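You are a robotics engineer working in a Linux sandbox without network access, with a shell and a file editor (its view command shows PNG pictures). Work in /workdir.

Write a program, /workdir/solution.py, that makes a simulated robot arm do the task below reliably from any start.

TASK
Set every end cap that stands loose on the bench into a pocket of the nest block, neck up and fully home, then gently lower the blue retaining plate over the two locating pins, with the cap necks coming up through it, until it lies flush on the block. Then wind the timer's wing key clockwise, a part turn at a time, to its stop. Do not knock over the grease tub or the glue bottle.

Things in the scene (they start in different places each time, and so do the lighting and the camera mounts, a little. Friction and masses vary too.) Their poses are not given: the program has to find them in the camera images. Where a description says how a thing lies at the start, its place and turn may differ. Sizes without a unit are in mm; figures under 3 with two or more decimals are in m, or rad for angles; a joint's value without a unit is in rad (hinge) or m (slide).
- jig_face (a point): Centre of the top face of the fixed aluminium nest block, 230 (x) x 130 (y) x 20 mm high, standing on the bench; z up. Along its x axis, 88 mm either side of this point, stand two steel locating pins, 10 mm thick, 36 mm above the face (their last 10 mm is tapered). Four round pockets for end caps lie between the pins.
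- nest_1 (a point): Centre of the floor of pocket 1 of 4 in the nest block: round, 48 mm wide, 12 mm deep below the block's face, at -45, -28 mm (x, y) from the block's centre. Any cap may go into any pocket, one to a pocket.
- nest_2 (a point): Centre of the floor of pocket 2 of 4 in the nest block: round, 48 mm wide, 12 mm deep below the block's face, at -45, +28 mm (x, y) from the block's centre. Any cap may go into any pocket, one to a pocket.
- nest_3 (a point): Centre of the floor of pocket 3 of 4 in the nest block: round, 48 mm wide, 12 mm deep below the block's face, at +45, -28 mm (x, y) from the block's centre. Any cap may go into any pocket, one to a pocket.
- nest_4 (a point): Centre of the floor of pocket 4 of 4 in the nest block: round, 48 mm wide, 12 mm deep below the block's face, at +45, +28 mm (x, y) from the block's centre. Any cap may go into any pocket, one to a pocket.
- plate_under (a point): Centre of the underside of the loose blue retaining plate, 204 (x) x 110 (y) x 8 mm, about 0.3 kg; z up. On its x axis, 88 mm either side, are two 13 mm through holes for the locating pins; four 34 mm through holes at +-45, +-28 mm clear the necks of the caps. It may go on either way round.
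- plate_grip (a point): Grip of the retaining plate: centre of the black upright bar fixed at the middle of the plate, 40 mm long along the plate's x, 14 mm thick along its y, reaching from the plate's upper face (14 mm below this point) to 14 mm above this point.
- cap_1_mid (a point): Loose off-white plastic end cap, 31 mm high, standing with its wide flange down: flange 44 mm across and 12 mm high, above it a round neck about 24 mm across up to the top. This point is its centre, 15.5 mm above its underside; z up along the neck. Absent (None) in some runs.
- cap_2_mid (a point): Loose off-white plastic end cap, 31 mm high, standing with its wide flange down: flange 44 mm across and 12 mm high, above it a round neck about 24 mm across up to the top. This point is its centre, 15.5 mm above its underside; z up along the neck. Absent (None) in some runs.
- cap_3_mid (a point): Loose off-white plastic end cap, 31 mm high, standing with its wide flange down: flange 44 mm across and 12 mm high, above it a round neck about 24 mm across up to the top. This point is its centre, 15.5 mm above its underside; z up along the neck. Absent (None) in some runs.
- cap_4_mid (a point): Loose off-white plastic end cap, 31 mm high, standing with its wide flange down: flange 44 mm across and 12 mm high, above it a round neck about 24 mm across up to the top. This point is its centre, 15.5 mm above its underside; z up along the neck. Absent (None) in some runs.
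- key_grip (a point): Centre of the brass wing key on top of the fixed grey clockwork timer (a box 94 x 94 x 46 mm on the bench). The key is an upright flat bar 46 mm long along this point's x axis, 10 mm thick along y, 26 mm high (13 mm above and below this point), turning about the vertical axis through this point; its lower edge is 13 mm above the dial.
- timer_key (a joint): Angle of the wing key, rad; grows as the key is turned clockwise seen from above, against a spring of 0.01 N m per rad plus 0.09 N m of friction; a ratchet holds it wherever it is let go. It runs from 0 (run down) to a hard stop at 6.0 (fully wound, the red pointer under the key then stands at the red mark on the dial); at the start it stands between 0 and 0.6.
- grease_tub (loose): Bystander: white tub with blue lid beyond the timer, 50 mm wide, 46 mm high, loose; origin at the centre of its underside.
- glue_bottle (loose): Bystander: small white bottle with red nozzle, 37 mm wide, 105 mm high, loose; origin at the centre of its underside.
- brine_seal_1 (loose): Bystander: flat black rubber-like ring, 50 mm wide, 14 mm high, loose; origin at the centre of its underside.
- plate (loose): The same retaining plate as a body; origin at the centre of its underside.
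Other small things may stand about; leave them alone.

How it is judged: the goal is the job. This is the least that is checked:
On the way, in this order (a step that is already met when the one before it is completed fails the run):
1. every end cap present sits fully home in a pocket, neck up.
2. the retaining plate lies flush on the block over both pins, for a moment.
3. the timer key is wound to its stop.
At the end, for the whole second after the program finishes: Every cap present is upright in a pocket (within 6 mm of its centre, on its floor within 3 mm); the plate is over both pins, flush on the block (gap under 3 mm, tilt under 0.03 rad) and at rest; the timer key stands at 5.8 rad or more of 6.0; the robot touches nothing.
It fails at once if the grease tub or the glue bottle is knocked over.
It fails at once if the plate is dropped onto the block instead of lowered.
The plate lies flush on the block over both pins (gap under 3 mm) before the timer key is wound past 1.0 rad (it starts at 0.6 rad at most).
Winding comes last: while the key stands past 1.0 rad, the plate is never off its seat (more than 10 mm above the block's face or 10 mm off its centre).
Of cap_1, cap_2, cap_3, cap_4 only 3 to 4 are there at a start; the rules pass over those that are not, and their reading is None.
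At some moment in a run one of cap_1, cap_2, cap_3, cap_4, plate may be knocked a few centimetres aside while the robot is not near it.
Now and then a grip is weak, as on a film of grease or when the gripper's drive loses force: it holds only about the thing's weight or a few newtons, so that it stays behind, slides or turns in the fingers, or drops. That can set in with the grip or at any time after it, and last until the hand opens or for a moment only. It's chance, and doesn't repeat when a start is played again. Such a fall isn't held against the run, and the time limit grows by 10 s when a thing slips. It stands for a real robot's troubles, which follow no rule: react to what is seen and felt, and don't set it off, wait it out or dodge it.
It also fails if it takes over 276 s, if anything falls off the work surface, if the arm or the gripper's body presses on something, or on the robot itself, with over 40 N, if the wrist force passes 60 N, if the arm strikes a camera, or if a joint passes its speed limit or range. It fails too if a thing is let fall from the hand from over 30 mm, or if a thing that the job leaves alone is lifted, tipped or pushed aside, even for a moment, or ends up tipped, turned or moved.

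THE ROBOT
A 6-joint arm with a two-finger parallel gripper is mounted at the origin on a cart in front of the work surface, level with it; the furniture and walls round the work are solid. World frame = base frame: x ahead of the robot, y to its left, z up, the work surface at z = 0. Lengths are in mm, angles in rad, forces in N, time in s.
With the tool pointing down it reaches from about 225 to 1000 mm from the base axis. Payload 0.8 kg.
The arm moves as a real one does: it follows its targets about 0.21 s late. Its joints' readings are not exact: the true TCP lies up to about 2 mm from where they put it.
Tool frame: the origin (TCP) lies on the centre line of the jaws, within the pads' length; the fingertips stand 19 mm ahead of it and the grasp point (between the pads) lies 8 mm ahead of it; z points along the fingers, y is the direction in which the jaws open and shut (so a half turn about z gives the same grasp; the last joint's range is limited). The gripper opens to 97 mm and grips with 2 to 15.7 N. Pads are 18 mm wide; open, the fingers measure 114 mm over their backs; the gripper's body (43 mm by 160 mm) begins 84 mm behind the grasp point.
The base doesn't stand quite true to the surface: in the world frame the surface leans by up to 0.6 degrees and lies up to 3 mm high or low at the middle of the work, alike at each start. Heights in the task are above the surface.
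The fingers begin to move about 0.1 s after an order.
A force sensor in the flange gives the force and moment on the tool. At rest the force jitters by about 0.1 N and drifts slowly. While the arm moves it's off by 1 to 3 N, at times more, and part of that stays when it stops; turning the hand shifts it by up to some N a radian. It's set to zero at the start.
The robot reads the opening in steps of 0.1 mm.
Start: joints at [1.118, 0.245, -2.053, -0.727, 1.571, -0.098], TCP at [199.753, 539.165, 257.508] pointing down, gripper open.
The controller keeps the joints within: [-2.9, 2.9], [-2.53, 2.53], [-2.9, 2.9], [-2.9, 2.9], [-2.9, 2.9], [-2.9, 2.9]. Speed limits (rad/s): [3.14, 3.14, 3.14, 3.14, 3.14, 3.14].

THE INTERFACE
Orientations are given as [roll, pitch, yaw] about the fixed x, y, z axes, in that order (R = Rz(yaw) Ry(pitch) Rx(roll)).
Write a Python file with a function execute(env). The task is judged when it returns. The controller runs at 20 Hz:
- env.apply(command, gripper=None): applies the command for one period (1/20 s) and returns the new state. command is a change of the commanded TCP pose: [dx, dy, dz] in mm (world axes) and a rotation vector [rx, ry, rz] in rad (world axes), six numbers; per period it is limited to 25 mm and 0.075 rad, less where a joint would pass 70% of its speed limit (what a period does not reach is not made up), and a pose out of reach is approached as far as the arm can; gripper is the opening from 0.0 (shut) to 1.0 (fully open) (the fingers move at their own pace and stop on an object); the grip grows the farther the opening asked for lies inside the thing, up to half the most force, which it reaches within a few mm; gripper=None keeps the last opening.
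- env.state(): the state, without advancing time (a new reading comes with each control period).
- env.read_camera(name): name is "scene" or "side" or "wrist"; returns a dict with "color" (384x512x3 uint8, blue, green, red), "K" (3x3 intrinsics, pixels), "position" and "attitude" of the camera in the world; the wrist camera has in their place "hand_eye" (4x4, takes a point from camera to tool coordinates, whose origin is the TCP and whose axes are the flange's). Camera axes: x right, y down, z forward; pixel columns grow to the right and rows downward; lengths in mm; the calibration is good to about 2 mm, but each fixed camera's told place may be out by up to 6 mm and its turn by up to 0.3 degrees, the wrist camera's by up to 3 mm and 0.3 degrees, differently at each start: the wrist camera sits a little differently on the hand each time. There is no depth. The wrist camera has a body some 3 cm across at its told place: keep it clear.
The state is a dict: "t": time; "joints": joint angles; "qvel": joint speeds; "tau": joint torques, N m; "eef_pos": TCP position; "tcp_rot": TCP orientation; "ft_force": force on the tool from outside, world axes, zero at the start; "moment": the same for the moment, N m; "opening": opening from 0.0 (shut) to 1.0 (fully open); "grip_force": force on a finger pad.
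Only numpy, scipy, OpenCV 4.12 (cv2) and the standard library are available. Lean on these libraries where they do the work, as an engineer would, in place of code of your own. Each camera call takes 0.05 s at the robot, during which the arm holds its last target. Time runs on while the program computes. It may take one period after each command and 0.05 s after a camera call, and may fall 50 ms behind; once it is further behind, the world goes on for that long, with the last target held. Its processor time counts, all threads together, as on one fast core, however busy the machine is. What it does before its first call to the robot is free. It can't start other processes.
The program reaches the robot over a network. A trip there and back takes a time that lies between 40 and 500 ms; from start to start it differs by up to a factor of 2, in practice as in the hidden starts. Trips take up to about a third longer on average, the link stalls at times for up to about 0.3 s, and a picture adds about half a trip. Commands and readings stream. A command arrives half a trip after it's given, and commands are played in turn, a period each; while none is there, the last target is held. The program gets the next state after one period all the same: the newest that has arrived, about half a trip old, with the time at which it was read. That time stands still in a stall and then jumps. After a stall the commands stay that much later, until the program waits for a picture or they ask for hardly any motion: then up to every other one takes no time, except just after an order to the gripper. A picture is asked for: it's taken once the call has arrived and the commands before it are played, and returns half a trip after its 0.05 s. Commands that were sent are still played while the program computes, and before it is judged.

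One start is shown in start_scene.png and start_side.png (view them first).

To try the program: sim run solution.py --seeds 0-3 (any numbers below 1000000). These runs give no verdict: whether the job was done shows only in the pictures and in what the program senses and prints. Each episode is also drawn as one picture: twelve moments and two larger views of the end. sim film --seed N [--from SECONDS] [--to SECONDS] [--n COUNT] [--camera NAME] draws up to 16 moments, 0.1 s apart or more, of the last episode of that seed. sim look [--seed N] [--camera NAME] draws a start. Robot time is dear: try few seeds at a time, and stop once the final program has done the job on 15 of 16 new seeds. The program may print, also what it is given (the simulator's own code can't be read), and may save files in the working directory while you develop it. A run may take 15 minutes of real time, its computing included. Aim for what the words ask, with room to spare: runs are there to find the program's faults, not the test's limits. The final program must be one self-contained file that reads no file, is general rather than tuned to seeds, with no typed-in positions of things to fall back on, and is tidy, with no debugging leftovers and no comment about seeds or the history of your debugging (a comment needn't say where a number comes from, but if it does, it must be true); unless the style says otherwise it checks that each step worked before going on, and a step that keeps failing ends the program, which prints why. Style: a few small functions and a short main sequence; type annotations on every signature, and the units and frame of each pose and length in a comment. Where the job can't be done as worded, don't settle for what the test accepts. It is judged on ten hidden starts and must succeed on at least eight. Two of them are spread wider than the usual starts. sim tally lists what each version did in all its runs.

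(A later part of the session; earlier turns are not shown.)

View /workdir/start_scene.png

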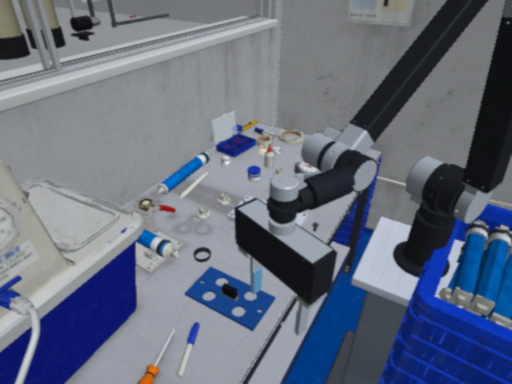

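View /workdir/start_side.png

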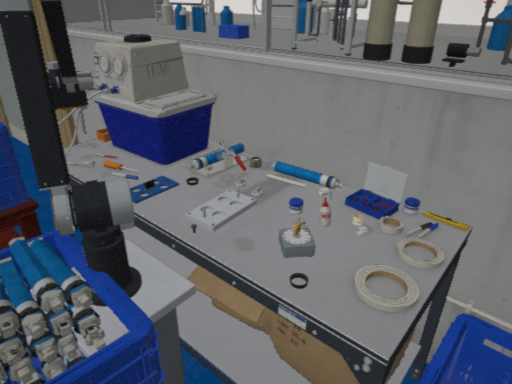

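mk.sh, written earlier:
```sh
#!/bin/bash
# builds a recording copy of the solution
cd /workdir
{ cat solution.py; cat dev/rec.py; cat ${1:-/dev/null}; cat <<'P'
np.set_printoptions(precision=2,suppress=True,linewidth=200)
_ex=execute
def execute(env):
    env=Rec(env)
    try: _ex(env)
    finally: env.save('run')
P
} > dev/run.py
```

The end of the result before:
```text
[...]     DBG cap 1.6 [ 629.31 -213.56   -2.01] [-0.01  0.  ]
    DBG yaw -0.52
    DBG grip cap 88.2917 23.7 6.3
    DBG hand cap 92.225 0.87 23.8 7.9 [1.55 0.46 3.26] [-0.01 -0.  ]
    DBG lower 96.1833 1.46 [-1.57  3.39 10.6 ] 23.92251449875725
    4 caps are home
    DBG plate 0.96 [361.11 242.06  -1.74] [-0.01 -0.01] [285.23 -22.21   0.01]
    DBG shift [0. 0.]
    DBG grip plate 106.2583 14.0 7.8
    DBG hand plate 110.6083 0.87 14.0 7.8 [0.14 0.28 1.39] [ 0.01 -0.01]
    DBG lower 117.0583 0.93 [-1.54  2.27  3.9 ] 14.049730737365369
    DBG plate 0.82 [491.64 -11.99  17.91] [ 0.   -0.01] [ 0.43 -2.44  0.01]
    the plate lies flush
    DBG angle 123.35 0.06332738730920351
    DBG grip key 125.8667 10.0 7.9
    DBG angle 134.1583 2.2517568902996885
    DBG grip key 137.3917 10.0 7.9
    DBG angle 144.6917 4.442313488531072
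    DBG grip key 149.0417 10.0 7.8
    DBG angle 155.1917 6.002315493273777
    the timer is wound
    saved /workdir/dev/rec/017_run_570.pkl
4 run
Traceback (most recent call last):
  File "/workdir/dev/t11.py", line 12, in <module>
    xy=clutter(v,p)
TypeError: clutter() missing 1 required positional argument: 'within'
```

```bash
cd /workdir; python3 dev/sheet.py 17 52 122 320; sed -n '/^# -* carrying/,$p' solution.py
```

View /workdir/pics/a.png

```text
# ---------------------------------------------------------------- carrying

@dataclass
class Part:
    """How a kind of thing is held."""
    name: str
    width: float  # mm between the pads
    tip_height: float  # mm of the fingertips above the origin of its pose
    entry: float = 0.0  # mm above its seat at which it can first touch the block


CAP = Part("cap", 24.0, 16.0, 12.0)
PLATE = Part("plate", 14.0, 12.5, PIN_HEIGHT)
KEY = Part("key", 10.0, 18.0)


def holding(arm: Arm, part: Part) -> bool:
    return abs(arm.gap() - part.width) < 4


def grip(arm: Arm, part: Part, pose: Array, yaw: float) -> bool:
    """Come down on a thing, following its slope if it does not lie level, and close on it."""
    slope = np.arcsin(pose[:2, 2] @ [np.cos(yaw), np.sin(yaw)])
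    arm.step(arm.hand, part.width + 15)
    arm.travel([*transform(pose, np.array([0, 0, part.tip_height + FINGERTIP])), yaw, slope * (abs(slope) > 0.06)])
    arm.hold(0.25)
    arm.jaws(0.0)
    print("DBG grip", part.name, arm.state["t"], round(arm.gap(), 1), round(arm.state["grip_force"], 1))
    return holding(arm, part)


def release(arm: Arm, part: Part) -> None:
    arm.jaws(part.width + 15)
    arm.glide_z(arm.hand[2] + 25, 100.0)
    arm.glide_z(SAFE_Z)
    arm.step(arm.hand, JAW_SPAN)


def see_in_hand(arm: Arm, part: Part) -> Array | None:
    """The world pose of the thing in the fingers, or None if it is gone or hangs too badly to be seated."""
    view = arm.look()
    guess = shifted(view.tool, [0, 0, FINGERTIP + part.tip_height, np.pi, 0, 0])
    fit = fit_plate if part is PLATE else partial(fit_cap, freedom=(1, 1, 3, 0, 0.05, 0))
    score, pose = best_of(fit(view, shifted(guess, [0, 0, -slid, 0, 0, 0])) for slid in (0, 7))
    print("DBG hand", part.name, arm.state["t"], round(score, 2), round(arm.gap(), 1), round(arm.state["grip_force"], 1), (np.linalg.inv(guess) @ pose)[:3, 3], (np.linalg.inv(guess) @ pose)[:2, 2])
    return pose if holding(arm, part) and score > SURE and offset_from(pose, guess)[2] < 0.45 else None


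def aligned(hand: Array, part: Part, pose: Array, seat: Array) -> Array:
    """The hand that puts a thing, now held at `pose` by `hand`, onto its seat."""
    turn = nearest_turn(heading(seat) - heading(pose), 0.0) if part is PLATE else 0.0
    goal = hand + [0, 0, 0, turn, np.arcsin(pose[:3, 0] @ seat[:3, 2])]
    goal[:3] = seat[:3, 3] - (hand_rotation(goal) * hand_rotation(hand).inv()).apply(pose[:3, 3] - hand[:3])
    return goal


def insert(arm: Arm, part: Part, seat: Array) -> bool:
    """Line up the held thing over its seat and lower it home, searching a little if it catches."""
    over = arm.hand[2]
    for nudge in ((0, 0), (0, 0), (0, 0), (1.5, 0), (-1.5, 0), (0, 1.5), (0, -1.5)):  # mm, seat's frame
        pose = see_in_hand(arm, part)
        if pose is None:
            return False
        home = aligned(arm.hand, part, pose, shifted(seat, [*nudge, 0, 0, 0, 0]))
        large_turn = abs(home[4] - arm.hand[4]) > 0.1
        arm.glide([*home[:2], over, *home[3:]])
        if large_turn:
            continue
        arm.glide_z(home[2] + part.entry + 4, 150.0)
        arm.hold(0.5)
        left = arm.lower(home[2] - 1.5)
        print("DBG lower", arm.state["t"], round(left, 2), arm.state["ft_force"], arm.gap())
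        if left < 7 or not holding(arm, part):
            return holding(arm, part)
        arm.glide_z(home[2] + part.entry + 4, 40.0)
        arm.glide_z(over)
    return False


def transfer(arm: Arm, part: Part, seat: Array, yaw: float, clearance: float) -> bool:
    """Carry the thing just gripped to its seat, its underside at world height `clearance`, turning the hand to `yaw`.

    A thing that cannot be seated is set back down where it was.
    """
    start, over = arm.hand, clearance + part.tip_height + FINGERTIP
    arm.glide_z(start[2] + 10, 60.0)
    arm.travel([*seat[:2, 3], over, yaw, 0], over, 250.0)
    seated = insert(arm, part, seat)
    if not seated and arm.gap() > 5:
        arm.travel([*start[:2], over, *start[3:]], over, 250.0)
        arm.hold(0.6)
        arm.lower(start[2] - 3)
    return seated


# ---------------------------------------------------------------- the three steps

def loose_caps(views: Sequence[View], bench: float, known: Sequence[Array]) -> list[Array]:
    """Poses of the caps in some views, each once and highest last, leaving out the `known` ones."""
    caps = list(known)
    for _, pose in sorted((fit for view in views for fit in find_caps(view, bench)), key=lambda fit: -fit[0]):
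        if all(offset_from(pose, cap)[0] > 30 for cap in caps):
            caps.append(pose)
    return sorted(caps[len(known):], key=lambda cap: cap[2, 3])


def is_home(view: View, seat: Array) -> bool:
    score, pose = fit_cap(view, seat, (3, 3, 2, 0.03, 0.03, 0))
    aside, height, tilt = offset_from(pose, seat)
    print("DBG pocket", round(score, 2), np.round([aside, height, tilt], 2))
    return score > SURE and aside < 4 and height < 5 and tilt < 0.12


def roomy_yaw(view: View, cap: Array, tall: Array) -> float:
    """A hand yaw that keeps the fingers off the cap's neighbours and the gripper's body off the `tall` world points."""
    low = clutter(view, upright(cap[:3, 3]), 50)
    low = low[np.hypot(*low.T) > 26]

    def room(yaw: float) -> float:
        axis = np.linspace(-1, 1, 17)[:, None] * [np.sin(yaw), -np.cos(yaw)]
        fingers = cdist(28 * axis, low).min(initial=99) - 9
        body = cdist(cap[:2, 3] + 80 * axis, tall[:, :2]).min() - 35
        return 2 * min(fingers, 10) + min(body, 15) - abs(yaw)

    return max(np.linspace(-np.pi / 2, np.pi / 2, 13), key=room)


def revisit_cap(arm: Arm, cap: Array, others: Sequence[Array], bench: float) -> tuple[Array, View] | None:
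    """The pose of a cap seen earlier, which may have moved since, and the view from right above it."""
    for _ in range(3):
        view = arm.look_at([*cap[:2, 3], bench], 0.0, 285)
        moves = [(offset_from(pose, cap)[0], pose) for pose in loose_caps([view], bench, others)]
        if not moves:
            break
        moved, cap = min(moves, key=lambda move: move[0])
        print("DBG cap", round(moved, 1), cap[:3, 3], cap[:2, 2])
        if moved < 20:
            return cap, view
    return None


def move_cap(arm: Arm, cap: Array, view: View, seat: Array, tall: Array, bench: float) -> bool:
    """Set a cap into a pocket, keeping clear of what stands round it in the view and of the `tall` world points."""
    yaw = roomy_yaw(view, cap, tall)
    print("DBG yaw", round(yaw, 2))
    passes_tall = cdist(np.linspace(cap[:2, 3], seat[:2, 3], 30), tall[:, :2]).min() < 75
    seated = grip(arm, CAP, cap, yaw) and transfer(arm, CAP, seat, yaw, bench + (120 if passes_tall else 68))
    release(arm, CAP)
    return seated


def load_caps(arm: Arm, views: list[View], block: Array, dial: Array) -> None:
    bench = block[2, 3] - BLOCK_HEIGHT
    nozzle = [points_of(view, "red", bench + 85, 4.0) for view in views]
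    tall = np.vstack([circle(40, dial[:3, 3], 12)[:, :3], *nozzle])
    seats = [shifted(block, [*pocket, 0, 0, 0]) for pocket in POCKETS]
    caps, filled = loose_caps(views, bench, []), set()
    total = min(len(caps), 4)
    print("DBG caps", [c[:3, 3] for c in caps])
    for _ in range(TRIES):
        while caps and len(filled) < 4:
            others = caps[:-1] + [seats[index] for index in filled]
            sighting = revisit_cap(arm, caps.pop(), others, bench)
            if sighting is None:  # it moved during the survey and may have been counted twice
                total -= 1
                continue
            pocket = min(set(range(4)) - filled, key=lambda index: offset_from(sighting[0], seats[index])[0])
            if not move_cap(arm, *sighting, seats[pocket], tall, bench):
                break
            filled.add(pocket)
        view = arm.look_at(block[:3, 3], heading(block), 300, 10)
        filled = {index for index in range(4) if is_home(view, seats[index])}
        caps = loose_caps([view, *survey(arm)], bench, [seats[index] for index in filled]) if len(filled) < 4 else []
        if not caps and len(filled) >= max(total, 3):
            print(f"{len(filled)} caps are home")
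            return
    raise Failure(f"only {len(filled)} caps are home, the rest are not found neck up or will not go in")


def way_out(view: View, plate: Array) -> Array:
    """The world xy shift, in mm, that slides the plate from under anything that overhangs it; zero if it lies free."""
    def beyond(xy: Array) -> Array:
        return (np.abs(xy) - PLATE_SIZE / 2).max(axis=1)

    def cost(shift: Array) -> float:
        closest = np.min([beyond(xy - share * shift) for share in (0.3, 0.6, 1)], axis=0)
        struck = (beyond(xy) > 0) & (closest < np.minimum(beyond(xy), 5))
        return 10 * struck.sum() + 2 * (beyond(xy - shift) < 10).sum() + 0.4 * np.hypot(*shift)

    xy = clutter(view, plate, 200)
    own = ((np.abs(beyond(xy)) < 5) | (np.abs(xy) < [32, 17]).all(axis=1)  # the plate's rim, bar and holes
           | (cdist(xy, POCKETS[:, :2]).min(axis=1) < 22) | (cdist(xy, PINS[:, :2]).min(axis=1) < 12))
    xy = xy[~own & (beyond(xy) < 85)]
    shifts = np.vstack([circle(radius, (0, 0, 0), 16)[:, :2] for radius in range(0, 76, 15)])
    return plate[:2, :2] @ min(shifts, key=cost)


def fit_retainer(arm: Arm, plate: Array, block: Array) -> None:
    heights = block[2, 3] + np.array([-BLOCK_HEIGHT, 0, 20, 40])
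    for _ in range(TRIES + 2):
        view = arm.look_at(plate[:3, 3], nearest_turn(heading(plate), 0.0), 400, 40)
        score, seen = find_plate(view, heights)
        aside, height, tilt = offset_from(seen, block)
        print("DBG plate", round(score, 2), seen[:3, 3], seen[:2, 2], np.round([aside, height, tilt], 3))
        if score < SURE:
            plate = search(arm, [], partial(find_plate, heights=heights), "the plate")
        elif aside < 4 and height < 2 and tilt < 0.025:
            print("the plate lies flush")
            return
        elif offset_from(seen, plate)[0] > 25:
            plate = seen
        else:
            plate, shift = seen, way_out(view, seen) if height < -10 else np.zeros(2)
            print("DBG shift", shift)
            if grip(arm, PLATE, plate, nearest_turn(heading(plate), 0.0)):
                arm.glide_z(arm.hand[2] + 2.5)
                arm.glide(arm.hand + [*shift, 0, 0, 0], 80.0)
                if transfer(arm, PLATE, block, heading(block), block[2, 3] + 95):
                    plate = block
            release(arm, PLATE)
    raise Failure("the plate will not lie flush on the block")


def read_key(arm: Arm, dial: Array) -> tuple[Array, float, float]:
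    """The dial's pose, and the world headings of the key's bar and of the red mark."""
    view = arm.look_at(dial[:3, 3], np.arctan2(dial[1, 3], dial[0, 3]), 245)
    score, dial = find_dial(view, dial[2, 3] - DIAL_HEIGHT)
    bar = (points_of(view, "brass", dial[2, 3] + KEY_TOP, 1.0) - dial[:3, 3])[:, :2]
    bar = bar[np.hypot(*bar.T) < 30]
    mark = (points_of(view, "red", dial[2, 3], 1.0) - dial[:3, 3])[:, :2]
    mark = mark[np.abs(np.hypot(*mark.T) - 37) < 4]
    if score < SURE or len(bar) < 100 or len(mark) < 3:
        raise Failure("cannot see the timer's key and its red mark")
    axis = np.linalg.eigh(np.cov(bar.T))[1][:, 1]
    print("DBG key", dial[:3, 3], bar.mean(0), len(bar), len(mark))
    return dial, np.arctan2(axis[1], axis[0]), np.arctan2(*mark.mean(axis=0)[::-1])


def turn_key(arm: Arm, dial: Array, bar: float, stroke: float) -> None:
    """Grip the key, whose bar has world heading `bar`, turn it clockwise by `stroke` and let go."""
    yaw = nearest_turn(bar, arm.state["joints"][0] + stroke / 2)  # centres the stroke in the last joint's range
    if grip(arm, KEY, dial, yaw):
        arm.glide(arm.hand - [0, 0, 0, stroke, 0], spin=1.2)
        arm.hold(0.4)
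    release(arm, KEY)


def wind_timer(arm: Arm, dial: Array) -> None:
    expected = 0.3  # rad; settles which end of the bar is the pointer's
    for _ in range(TRIES + 3):
        dial, bar, mark = read_key(arm, dial)
        angle = nearest_turn(KEY_STOP - (bar - mark), expected)
        print("DBG angle", arm.state["t"], angle)
        if angle > KEY_STOP - 0.07:
            print("the timer is wound")
            return
        stroke = min(STROKE, KEY_STOP - angle + 0.15)
        turn_key(arm, dial, bar, stroke)
        expected = angle + stroke / 2
    raise Failure(f"the key will not wind past {angle:.2f} rad")


def execute(env: Any) -> None:
    cv2.setNumThreads(1)
    arm = Arm(env)
    try:
        views = survey(arm)
        block = calibrate(arm, search(arm, views, find_block, "the nest block"))
        views = [replace(view, hand_eye=arm.hand_eye, lean=arm.lean) for view in views]
        bench = block[2, 3] - BLOCK_HEIGHT
        plate = search(arm, views, partial(find_plate, heights=[bench]), "the plate")
        dial = search(arm, views, partial(find_dial, bench=bench), "the timer")
        load_caps(arm, views, block, dial)
        fit_retainer(arm, plate, block)
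        wind_timer(arm, dial)
    except Failure as failure:
        print(f"stopped: {failure}")
```

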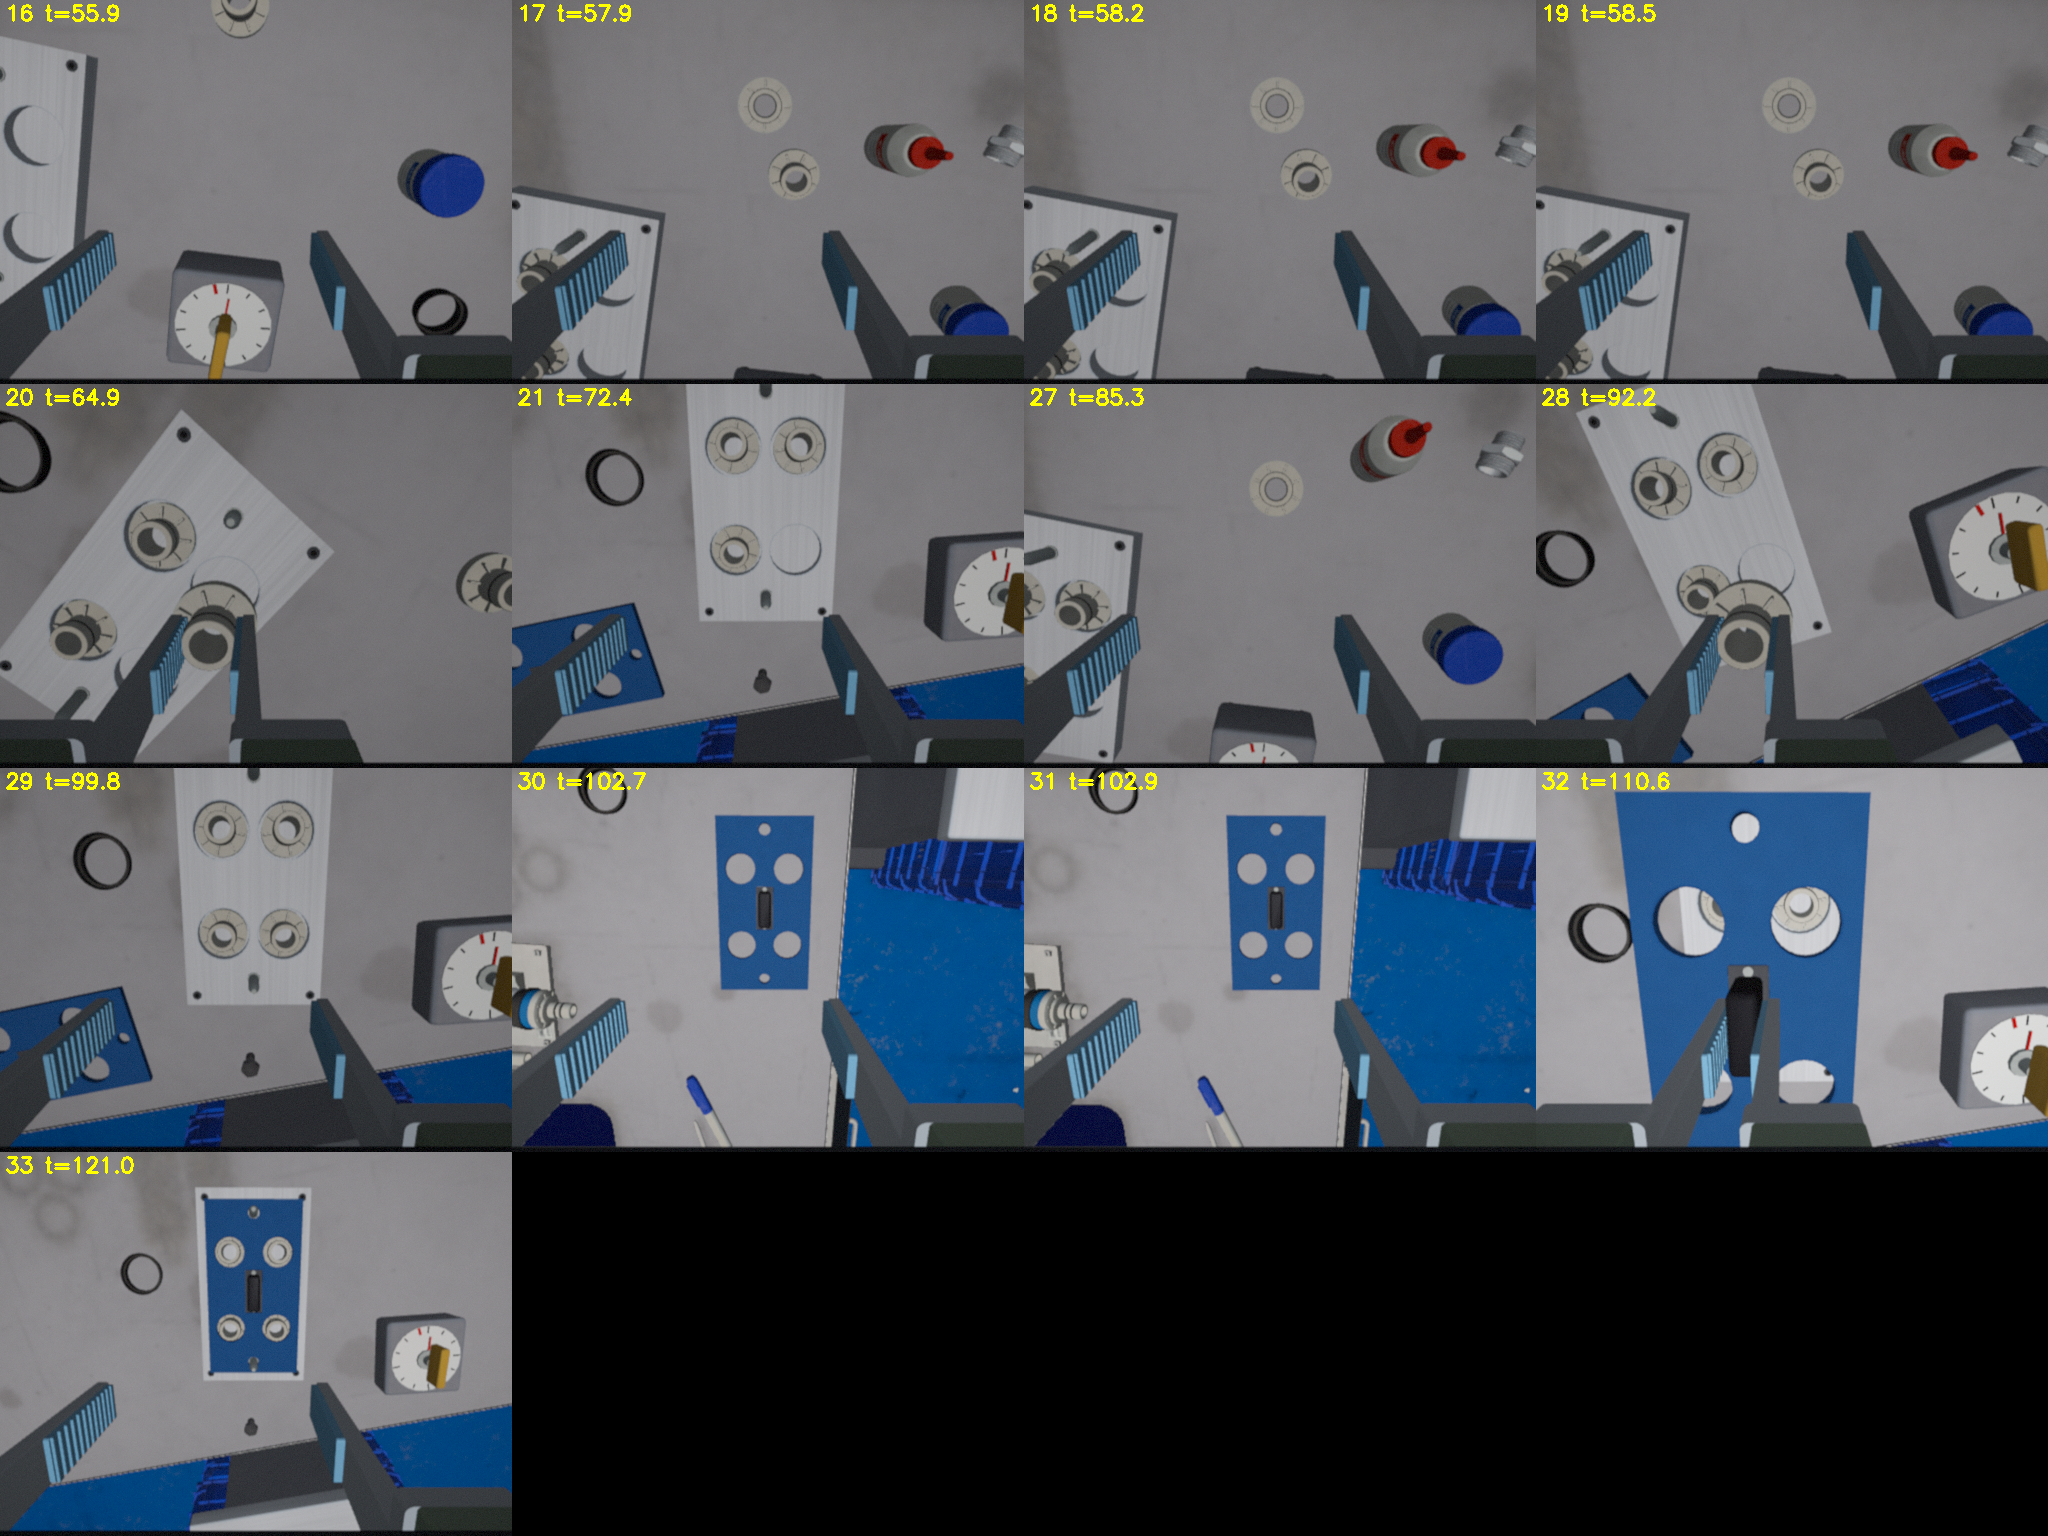

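```bash
cd /workdir; PYTHONPATH=dev python3 - <<'E'
from ed import *
rep("""        if not caps and len(filled) >= max(total, 3):""","""        total = min(max(total, len(filled) + len(caps), 3), 4)
        if not caps and len(filled) == total:""")
rep("aside < 4 and height < 2 and tilt","aside < 4 and height < 0.5 and tilt")
save()
E
cat > dev/askew.py <<'E'
_ins=insert
_plan={'cap':[(7,2),(-3,13)],'plate':[None]}
def insert(arm,part,seat):
    if not _plan[part.name]: return _ins(arm,part,seat)
    d=_plan[part.name].pop(0); pose=see_in_hand(arm,part)
    if pose is None: return False
    if part is CAP: bad=shifted(seat,[*d,0,0,0,0])
    elif int(arm.hand_eye[0,3]*1000)%2: bad=shifted(shifted(seat,[88,0,0,0,0,.06]),[-88,0,0,0,0,0])
    else: bad=shifted(seat,[6,9,0,0,0,0])
    home=aligned(arm.hand,part,pose,bad)
    arm.glide([*home[:2],arm.hand[2],*home[3:]]); arm.glide_z(home[2]+part.entry+4,150); arm.hold(.5)
    print('ASKEW',part.name,arm.lower(home[2]))
    return True
E
dev/mk.sh dev/askew.py; sim run dev/run.py --seeds 13,14,15 | grep -v "DBG key\|drawn\|grip key\|angle"
```

```text
seed 13: ran (151.02 s, 2.28 s of it while the program computed)
  peaks (forces smoothed over 0.04 s; joint_speed as a share of its limit): {'wrist_N': 17.24, 'joint_speed': 0.54}
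  printed:
    DBG calib 19 0.053 [-0.78 -0.31 -0.05] [-2.64 -2.39 -0.57  1.72  3.42] [476.71 -21.59  20.05]
    DBG caps [array([ 629.53, -193.71,   -6.87]), array([651.2 , 153.45,  -6.28]), array([677.84, -71.04,  -4.24]), array([584.21, 124.59,  -2.28])]
    DBG cap 2.7 [584.37 127.26  -2.58] [-0.   -0.01]
    DBG yaw 0.0
    DBG grip cap 29.875 24.0 7.8
    DBG hand cap 32.8167 0.87 24.0 7.9 [-0.54  0.25  2.77] [0. 0.]
    ASKEW cap 10.978593610827197
    DBG cap 2.8 [678.99 -68.45  -2.85] [-0.01 -0.01]
    DBG yaw 0.0
    DBG grip cap 41.825 24.6 7.9
    DBG hand cap 44.9167 0.87 24.6 7.9 [0.06 0.45 3.06] [0. 0.]
    ASKEW cap 11.486637875812413
    DBG cap 0.7 [651.46 152.81  -1.54] [-0.01 -0.  ]
    DBG yaw 0.0
    DBG grip cap 54.175 24.0 7.8
    DBG hand cap 57.8167 0.89 24.0 7.9 [-0.06  0.47  2.56] [ 0. -0.]
    DBG lower 61.2667 0.98 [0.51 2.89 8.51] 24.04908864954432
    DBG cap 64.6 [ 641.9  -130.37   -3.29] [-0.01 -0.02]
    DBG cap 1.1 [ 641.18 -131.19   -3.91] [-0. -0.]
    DBG yaw 0.0
    DBG grip cap 70.05 24.6 7.9
    DBG hand cap 73.55 0.89 24.6 7.9 [-0.08  0.25  3.42] [ 0. -0.]
    DBG lower 77.05 0.72 [0.98 3.53 7.06] 24.555385252692624
    DBG pocket 0.74 [0.81 4.67 0.08]
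    DBG pocket 0.94 [ 2.88 -5.06  0.02]
    DBG pocket 0.92 [ 0.84 -2.13  0.02]
    DBG pocket 0.95 [ 0.27 -1.81  0.02]
    4 caps are home
    DBG plate 0.99 [371.5  409.87  -0.63] [-0.   -0.01] [444.05 -21.9    0.  ]
    DBG shift [0. 0.]
    DBG grip plate 86.8667 14.0 7.8
    DBG hand plate 92.1333 0.91 14.0 7.8 [-0.28  0.41  0.96] [ 0.01 -0.01]
    ASKEW plate 25.43660393916693
    DBG plate 0.92 [477.48 -27.26  37.18] [ 0.18 -0.02] [ 5.67 17.16  0.18]
    DBG shift [0. 0.]
    DBG grip plate 102.2 14.0 7.8
    DBG hand plate 105.425 0.84 14.0 7.8 [1.1  0.31 0.54] [-0.03 -0.01]
    DBG lower 111.675 1.01 [1.81 3.46 5.44] 14.049730737365369
    DBG plate 0.91 [477.03 -21.97  17.92] [-0.   -0.01] [ 0.49 -2.12  0.01]
    the plate lies flush
    the timer is wound
    saved /workdir/dev/rec/018_run_125.pkl
seed 14: ran (155.33 s, 2.73 s of it while the program computed)
  peaks (forces smoothed over 0.04 s; joint_speed as a share of its limit): {'wrist_N': 19.39, 'joint_speed': 0.61}
  printed:
    DBG calib 19 0.04 [-0.45 -1.22 -0.81] [-1.09  1.64  0.45  1.53  3.4 ] [ 460.48 -111.36   19.15]
    DBG caps [array([ 698.86, -142.46,   -4.4 ]), array([ 606.01, -303.42,   -2.8 ]), array([616.44,   5.11,  -1.95]), array([637.62,  99.2 ,   0.17])]
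    DBG cap 1.1 [636.55  99.4   -0.2 ] [-0. -0.]
    DBG yaw 0.0
    DBG grip cap 30.4917 23.7 7.8
    DBG hand cap 33.9583 0.9 23.5 7.8 [0.25 0.43 1.05] [0. 0.]
    ASKEW cap 11.472391958861692
    DBG cap 0.8 [615.58   5.23  -0.23] [-0. -0.]
    DBG yaw 0.0
    DBG grip cap 42.8333 23.9 7.9
    DBG hand cap 46.0083 0.87 23.9 7.8 [0.11 0.23 0.16] [-0.  0.]
    ASKEW cap 11.625351599480645
    DBG cap 0.8 [ 606.78 -303.1    -3.63] [-0. -0.]
    DBG yaw 0.0
    DBG grip cap 55.225 24.0 7.9
    DBG hand cap 58.7833 0.89 24.0 7.8 [0.37 0.23 2.48] [0. 0.]
    DBG lower 62.2417 1.38 [-2.03  1.35  9.74] 24.04908864954432
    DBG cap 42.6 [ 667.73 -113.34   -1.85] [ 0.   -0.01]
    DBG cap 0.5 [ 667.78 -113.81   -1.55] [-0. -0.]
    DBG yaw 0.0
    DBG grip cap 71.0417 24.2 8.0
    DBG hand cap 74.7167 0.89 24.2 8.0 [0.11 0.24 1.48] [ 0. -0.]
    DBG lower 78.1167 1.34 [-2.46  0.99  9.81] 24.1756628003314
    DBG pocket 0.86 [ 1.78 -3.47  0.01]
    DBG pocket 0.89 [ 1.8  -1.43  0.01]
    DBG pocket 0.93 [ 0.95 -1.55  0.02]
    DBG pocket 0.97 [ 0.2  -0.85  0.02]
    4 caps are home
    DBG plate 1.0 [489.33 325.97  -0.31] [-0.   -0.01] [438.19 -21.41   0.  ]
    DBG shift [0. 0.]
    DBG grip plate 88.1417 14.0 7.8
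    DBG hand plate 93.3667 0.94 14.0 7.8 [-0.3   0.37  0.64] [ 0.   -0.01]
    ASKEW plate 35.35558664573912
    DBG plate 0.98 [438.79  -9.69   9.23] [-0.05  0.2 ] [103.93 -10.23   0.21]
    DBG plate 0.98 [438.22 -10.1    9.24] [-0.04  0.2 ] [103.65 -10.21   0.2 ]
    DBG shift [14.28 72.31]
    DBG grip plate 104.6583 18.0 7.5
    DBG hand plate 109.775 0.93 14.0 7.8 [ 0.22  0.31 -1.14] [-0.01 -0.01]
    DBG lower 116.025 0.88 [-1.53  0.67  4.39] 14.049730737365369
    DBG plate 0.92 [ 460.92 -111.85   16.92] [-0.01 -0.01] [ 0.65 -2.23  0.01]
    the plate lies flush
    the timer is wound
    saved /workdir/dev/rec/020_run_728.pkl
seed 15: ran (144.24 s, 2.74 s of it while the program computed)
  peaks (forces smoothed over 0.04 s; joint_speed as a share of its limit): {'wrist_N': 19.1, 'joint_speed': 0.47}
  printed:
    DBG calib 19 0.047 [2.97 0.72 0.45] [3.73 1.57 0.11 1.34 2.9 ] [457.39 127.58  20.44]
    DBG caps [array([562.49, -36.47,  -0.5 ]), array([ 606.51, -244.53,    1.52]), array([709.53,  52.08,   2.67])]
    DBG cap 0.5 [709.99  52.28   2.46] [-0.01 -0.  ]
    DBG yaw 0.0
    DBG grip cap 29.6667 23.9 7.9
    DBG hand cap 33.2583 0.88 23.9 7.8 [ 0.44  0.24 -1.3 ] [-0.  0.]
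    ASKEW cap 11.577140245885893
    DBG cap 0.4 [ 606.62 -244.96    0.12] [-0. -0.]
    DBG yaw 0.52
    DBG grip cap 42.6083 24.0 7.9
    DBG hand cap 47.2917 0.88 24.0 7.8 [ 0.69  0.27 -0.79] [-0.01 -0.  ]
    ASKEW cap 11.842525006480834
    DBG cap 0.1 [562.41 -36.56   0.62] [-0. -0.]
    DBG yaw 0.0
    DBG grip cap 56.7417 23.9 7.9
    DBG hand cap 60.1083 0.86 23.9 7.8 [ 0.24  0.23 -0.65] [-0.  0.]
    DBG lower 63.4 1.5 [-1.2  -2.6  11.67] 23.92251449875725
    DBG pocket 0.85 [0.75 0.31 0.01]
    DBG pocket 0.91 [ 2.73 -2.81  0.01]
    DBG pocket 0.89 [0.12 0.4  0.02]
    DBG pocket 0.0 [ 3.67 10.72  0.13]
    3 caps are home
    DBG plate 1.0 [462.45 324.06  -0.67] [ 0.   -0.01] [196.48 -21.75   0.01]
    DBG shift [0. 0.]
    DBG grip plate 82.5333 14.0 7.8
    DBG hand plate 86.25 0.95 14.0 7.8 [0.62 0.25 1.05] [-0.01 -0.01]
    ASKEW plate 29.44498947480526
    DBG plate 0.93 [457.33 122.85  37.58] [ 0.17 -0.05] [ 4.67 17.15  0.18]
    DBG shift [0. 0.]
    DBG grip plate 95.825 14.0 7.8
    DBG hand plate 98.775 0.95 14.0 7.8 [0.87 0.18 0.86] [-0.01 -0.01]
    DBG lower 105.0333 1.12 [-1.03 -3.15  6.96] 14.049730737365369
    DBG plate 0.9 [457.82 127.78  18.36] [ 0. -0.] [ 0.46 -2.09  0.01]
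    the plate lies flush
    the timer is wound
    saved /workdir/dev/rec/019_run_618.pkl
3 run
```

```bash
cd /workdir; python3 - <<'E'
import sys; sys.path.insert(0,'dev')
from lib import *
shots,log=pickle.load(open(glob.glob('dev/rec/018*')[0],'rb'))
sel=[c['color'] for c,s in shots if 79<s['t']<82.5][:1]+[c['color'] for c,s in shots if 73<s['t']<74][:1]+[c['color'] for c,s in shots if 113<s['t']<117][:1]
cv2.imwrite('pics/a.png',np.hstack([cv2.resize(i[:260,130:370],None,fx=2.7,fy=2.7,interpolation=cv2.INTER_CUBIC) for i in sel]))
E
```

View /workdir/pics/a.png

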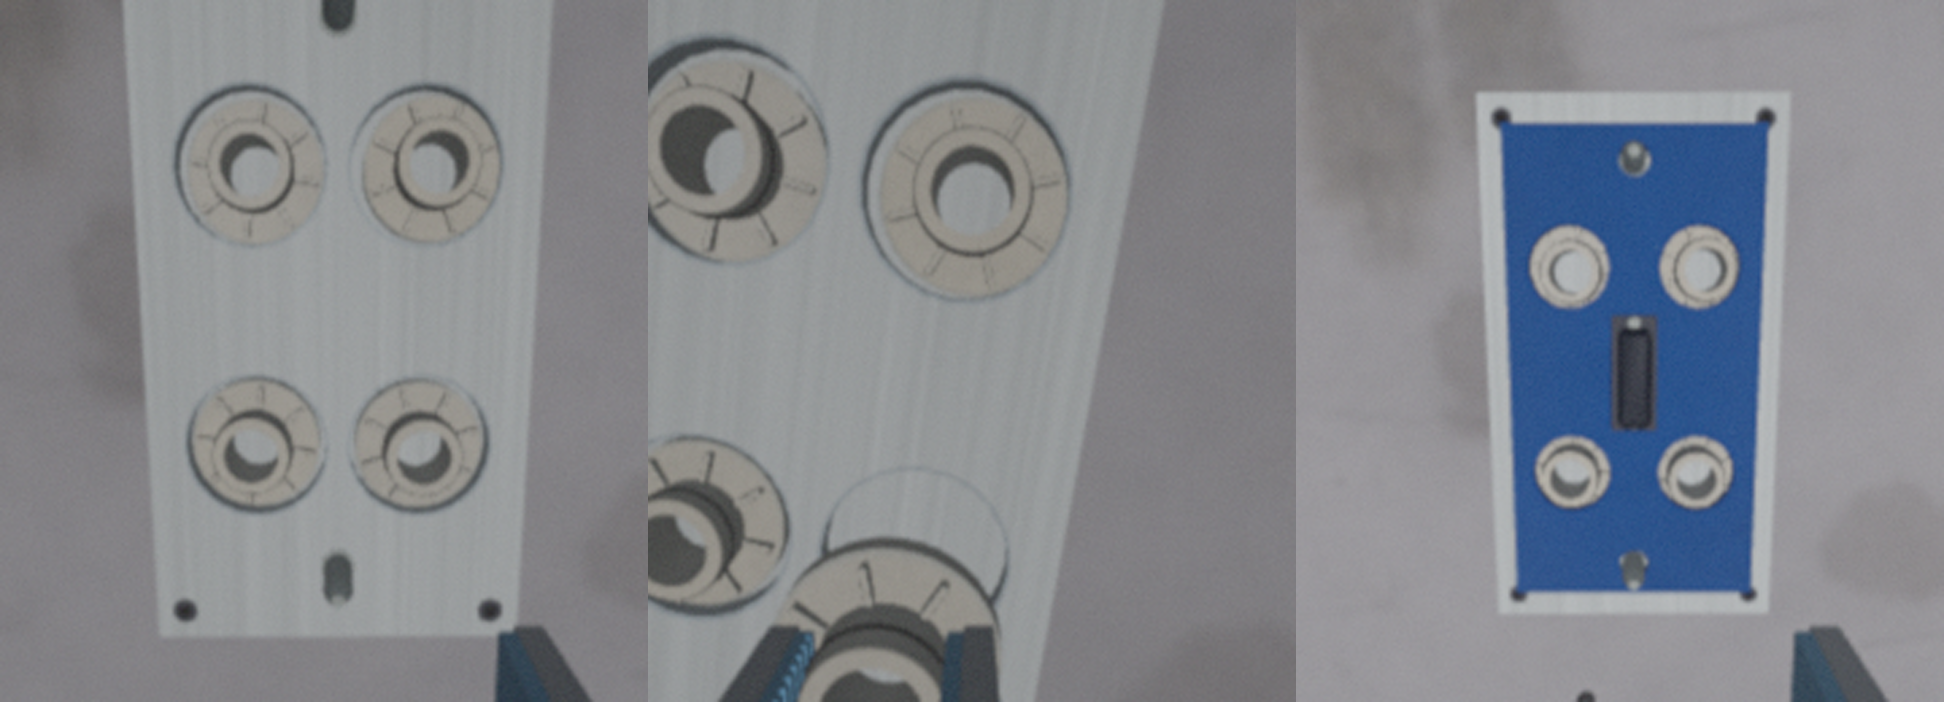

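```bash
cd /workdir; PYTHONPATH=dev python3 - <<'E'
from ed import *
rep("""    score, pose = fit_cap(view, seat, (3, 3, 2, 0.03, 0.03, 0))
""","""    \"\"\"Whether a cap stands on a pocket's floor. The pocket's rim can mislead the fit, hence several starts.\"\"\"
    starts = [shifted(seat, [x, y, 0, 0, 0, 0]) for x in (-1, 1) for y in (-1, 1)]
    score, pose = best_of(fit_cap(view, start, (3, 3, 2, 0.03, 0.03, 0)) for start in starts)
""")
rep("part.width) < 4","part.width) < 6")
rep("if height < -10 else","if height < 3 - BLOCK_HEIGHT else")
save()
E
cat > dev/askew.py <<'E'
_ins=insert
_plan=[19,27]
def insert(arm,part,seat):
    if not _plan: return _ins(arm,part,seat)
    d=_plan.pop(0); pose=see_in_hand(arm,part)
    if pose is None: return False
    c=seat[:3,:3].T@(_B[0][:3,3]-seat[:3,3]); a=np.array([np.sign(c[0]),-.5*np.sign(c[1])]); a=a/np.hypot(*a)*d
    home=aligned(arm.hand,part,pose,shifted(seat,[*a,0,0,0,0]))
    arm.glide([*home[:2],arm.hand[2],*home[3:]]); arm.glide_z(home[2]+part.entry+4,150); arm.hold(.5)
    print('ASKEW',part.name,arm.lower(home[2]))
    return True
_B=[]; _lc=load_caps
def load_caps(arm,views,block,dial):
    _B.append(block); _lc(arm,views,block,dial); raise Failure('test over')
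E
dev/mk.sh dev/askew.py; sim run dev/run.py --seeds 16,17 | grep -v "drawn\|grip cap"
```

```text
seed 16: ran (114.0 s, 3.08 s of it while the program computed)
  peaks (forces smoothed over 0.04 s; joint_speed as a share of its limit): {'wrist_N': 17.09, 'joint_speed': 0.46}
  printed:
    DBG calib 20 0.046 [ 1.04 -1.45 -0.13] [ 1.1  -1.3  -0.5   1.54  2.94] [529.72  57.43  20.42]
    DBG caps [array([583.24, -82.5 ,  -2.17]), array([ 589.44, -159.87,   -1.27]), array([706.87, -20.94,   1.94])]
    DBG cap 1.4 [705.7  -20.15   0.18] [-0.01 -0.  ]
    DBG yaw 0.0
    DBG hand cap 32.2333 0.89 24.2 7.8 [0.27 0.16 0.57] [-0.  0.]
    ASKEW cap 11.927895457560325
    DBG cap 2.2 [ 591.55 -159.18   -1.37] [-0.01 -0.  ]
    DBG yaw 0.0
    DBG hand cap 44.9417 0.89 24.0 7.8 [0.52 0.33 0.99] [-0.  0.]
    ASKEW cap 12.028956066218292
    DBG cap 0.5 [583.15 -82.04  -1.02] [-0.01 -0.  ]
    DBG yaw 0.0
    DBG hand cap 57.2917 0.89 24.2 7.8 [0.2  0.48 0.72] [-0.01  0.  ]
    DBG lower 60.6917 1.49 [-5.52  2.26  7.29] 24.1756628003314
    DBG pocket 0.83 [ 1.23 -0.79  0.02]
    DBG pocket 0.0 [1.93 9.24 0.07]
    DBG pocket 0.0 [3.08 9.7  0.13]
    DBG pocket 0.0 [3.18 9.79 0.17]
    DBG cap 0.6 [506.23  19.02  18.77] [-0.01  0.  ]
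    DBG yaw -0.52
    DBG hand cap 81.7167 0.88 23.5 7.8 [-0.01  0.06  0.85] [-0.01 -0.  ]
    DBG lower 85.075 1.37 [-6.3   4.48  8.36] 23.54279204639602
    DBG cap 0.8 [554.78  15.45  18.78] [-0.01  0.  ]
    DBG yaw -1.31
    DBG hand cap 94.6167 0.83 24.4 7.8 [-0.09  0.18  1.48] [ 0. -0.]
    DBG lower 98.1167 1.87 [-5.02  6.81  8.19] 24.42881110190555
    DBG pocket 0.89 [ 1.17 -0.62  0.02]
    DBG pocket 0.91 [ 0.98 -1.23  0.02]
    DBG pocket 0.88 [0.32 0.3  0.01]
    DBG pocket 0.0 [ 3.35 10.47  0.18]
    3 caps are home
    stopped: test over
    saved /workdir/dev/rec/021_run_857.pkl
seed 17: ran (120.81 s, 3.38 s of it while the program computed)
  peaks (forces smoothed over 0.04 s; joint_speed as a share of its limit): {'wrist_N': 15.5, 'joint_speed': 0.45}
  printed:
    DBG calib 19 0.043 [1.07 1.44 0.82] [-0.71 -2.04 -0.64  1.6   3.24] [578.06 -12.74  20.75]
    DBG caps [array([ 632.02, -158.19,    1.42]), array([706.39, 128.98,   2.86]), array([ 628.25, -246.59,    3.04]), array([601.06, 198.56,   4.56])]
    DBG cap 2.5 [599.57 200.53   2.33] [-0. -0.]
    DBG yaw 0.0
    DBG hand cap 33.0917 0.88 23.4 7.8 [ 0.11  0.13 -1.97] [-0.02 -0.  ]
    ASKEW cap 12.717302500434613
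    DBG cap 2.6 [ 630.7  -247.51    0.34] [-0.01 -0.  ]
    DBG yaw 0.0
    DBG hand cap 45.6333 0.89 23.9 7.8 [ 0.69  0.28 -0.01] [-0. -0.]
    ASKEW cap 12.805647744828889
    DBG cap 55.4 [651.55 136.95   4.5 ] [-0.01 -0.  ]
    DBG cap 0.7 [650.9  136.67   2.72] [-0. -0.]
    DBG yaw 0.0
    DBG hand cap 60.0 0.87 24.3 7.8 [ 0.69  0.28 -0.49] [-0.01 -0.  ]
    DBG lower 63.25 2.26 [ 0.9  -0.72  9.46] 24.302236951118473
    DBG cap 1.6 [ 633.56 -157.9     0.77] [-0.01 -0.  ]
    DBG yaw 0.0
    DBG hand cap 73.1083 0.89 23.9 7.8 [ 0.66  0.38 -0.38] [-0.01 -0.  ]
    DBG lower 76.3583 1.71 [ 1.15 -1.1   9.62] 23.92251449875725
    DBG pocket 0.0 [0.18 0.76 0.06]
    DBG pocket 0.0 [0.5  2.38 0.19]
    DBG pocket 0.85 [0.1  1.23 0.01]
    DBG pocket 0.86 [0.59 1.54 0.01]
    DBG cap 0.9 [609.66  20.79  20.17] [-0. -0.]
    DBG yaw 1.05
    DBG hand cap 98.1667 0.87 24.2 7.9 [0.96 0.38 0.68] [-0.01  0.  ]
    DBG lower 101.4667 2.16 [-1.08  0.79  8.12] 24.1756628003314
    DBG cap 0.9 [596.26 -55.08  20.02] [-0.01 -0.  ]
    DBG yaw -1.31
    DBG hand cap 111.575 0.85 24.3 7.9 [0.16 0.34 0.93] [0.01 0.  ]
    DBG lower 114.825 2.28 [ 0.29 -3.54  8.83] 24.302236951118473
    DBG pocket 0.9 [1.92 0.23 0.02]
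    DBG pocket 0.9 [0.44 0.29 0.02]
    DBG pocket 0.88 [0.12 1.15 0.01]
    DBG pocket 0.89 [0.62 1.85 0.01]
    4 caps are home
    stopped: test over
    saved /workdir/dev/rec/022_run_554.pkl
2 run
```

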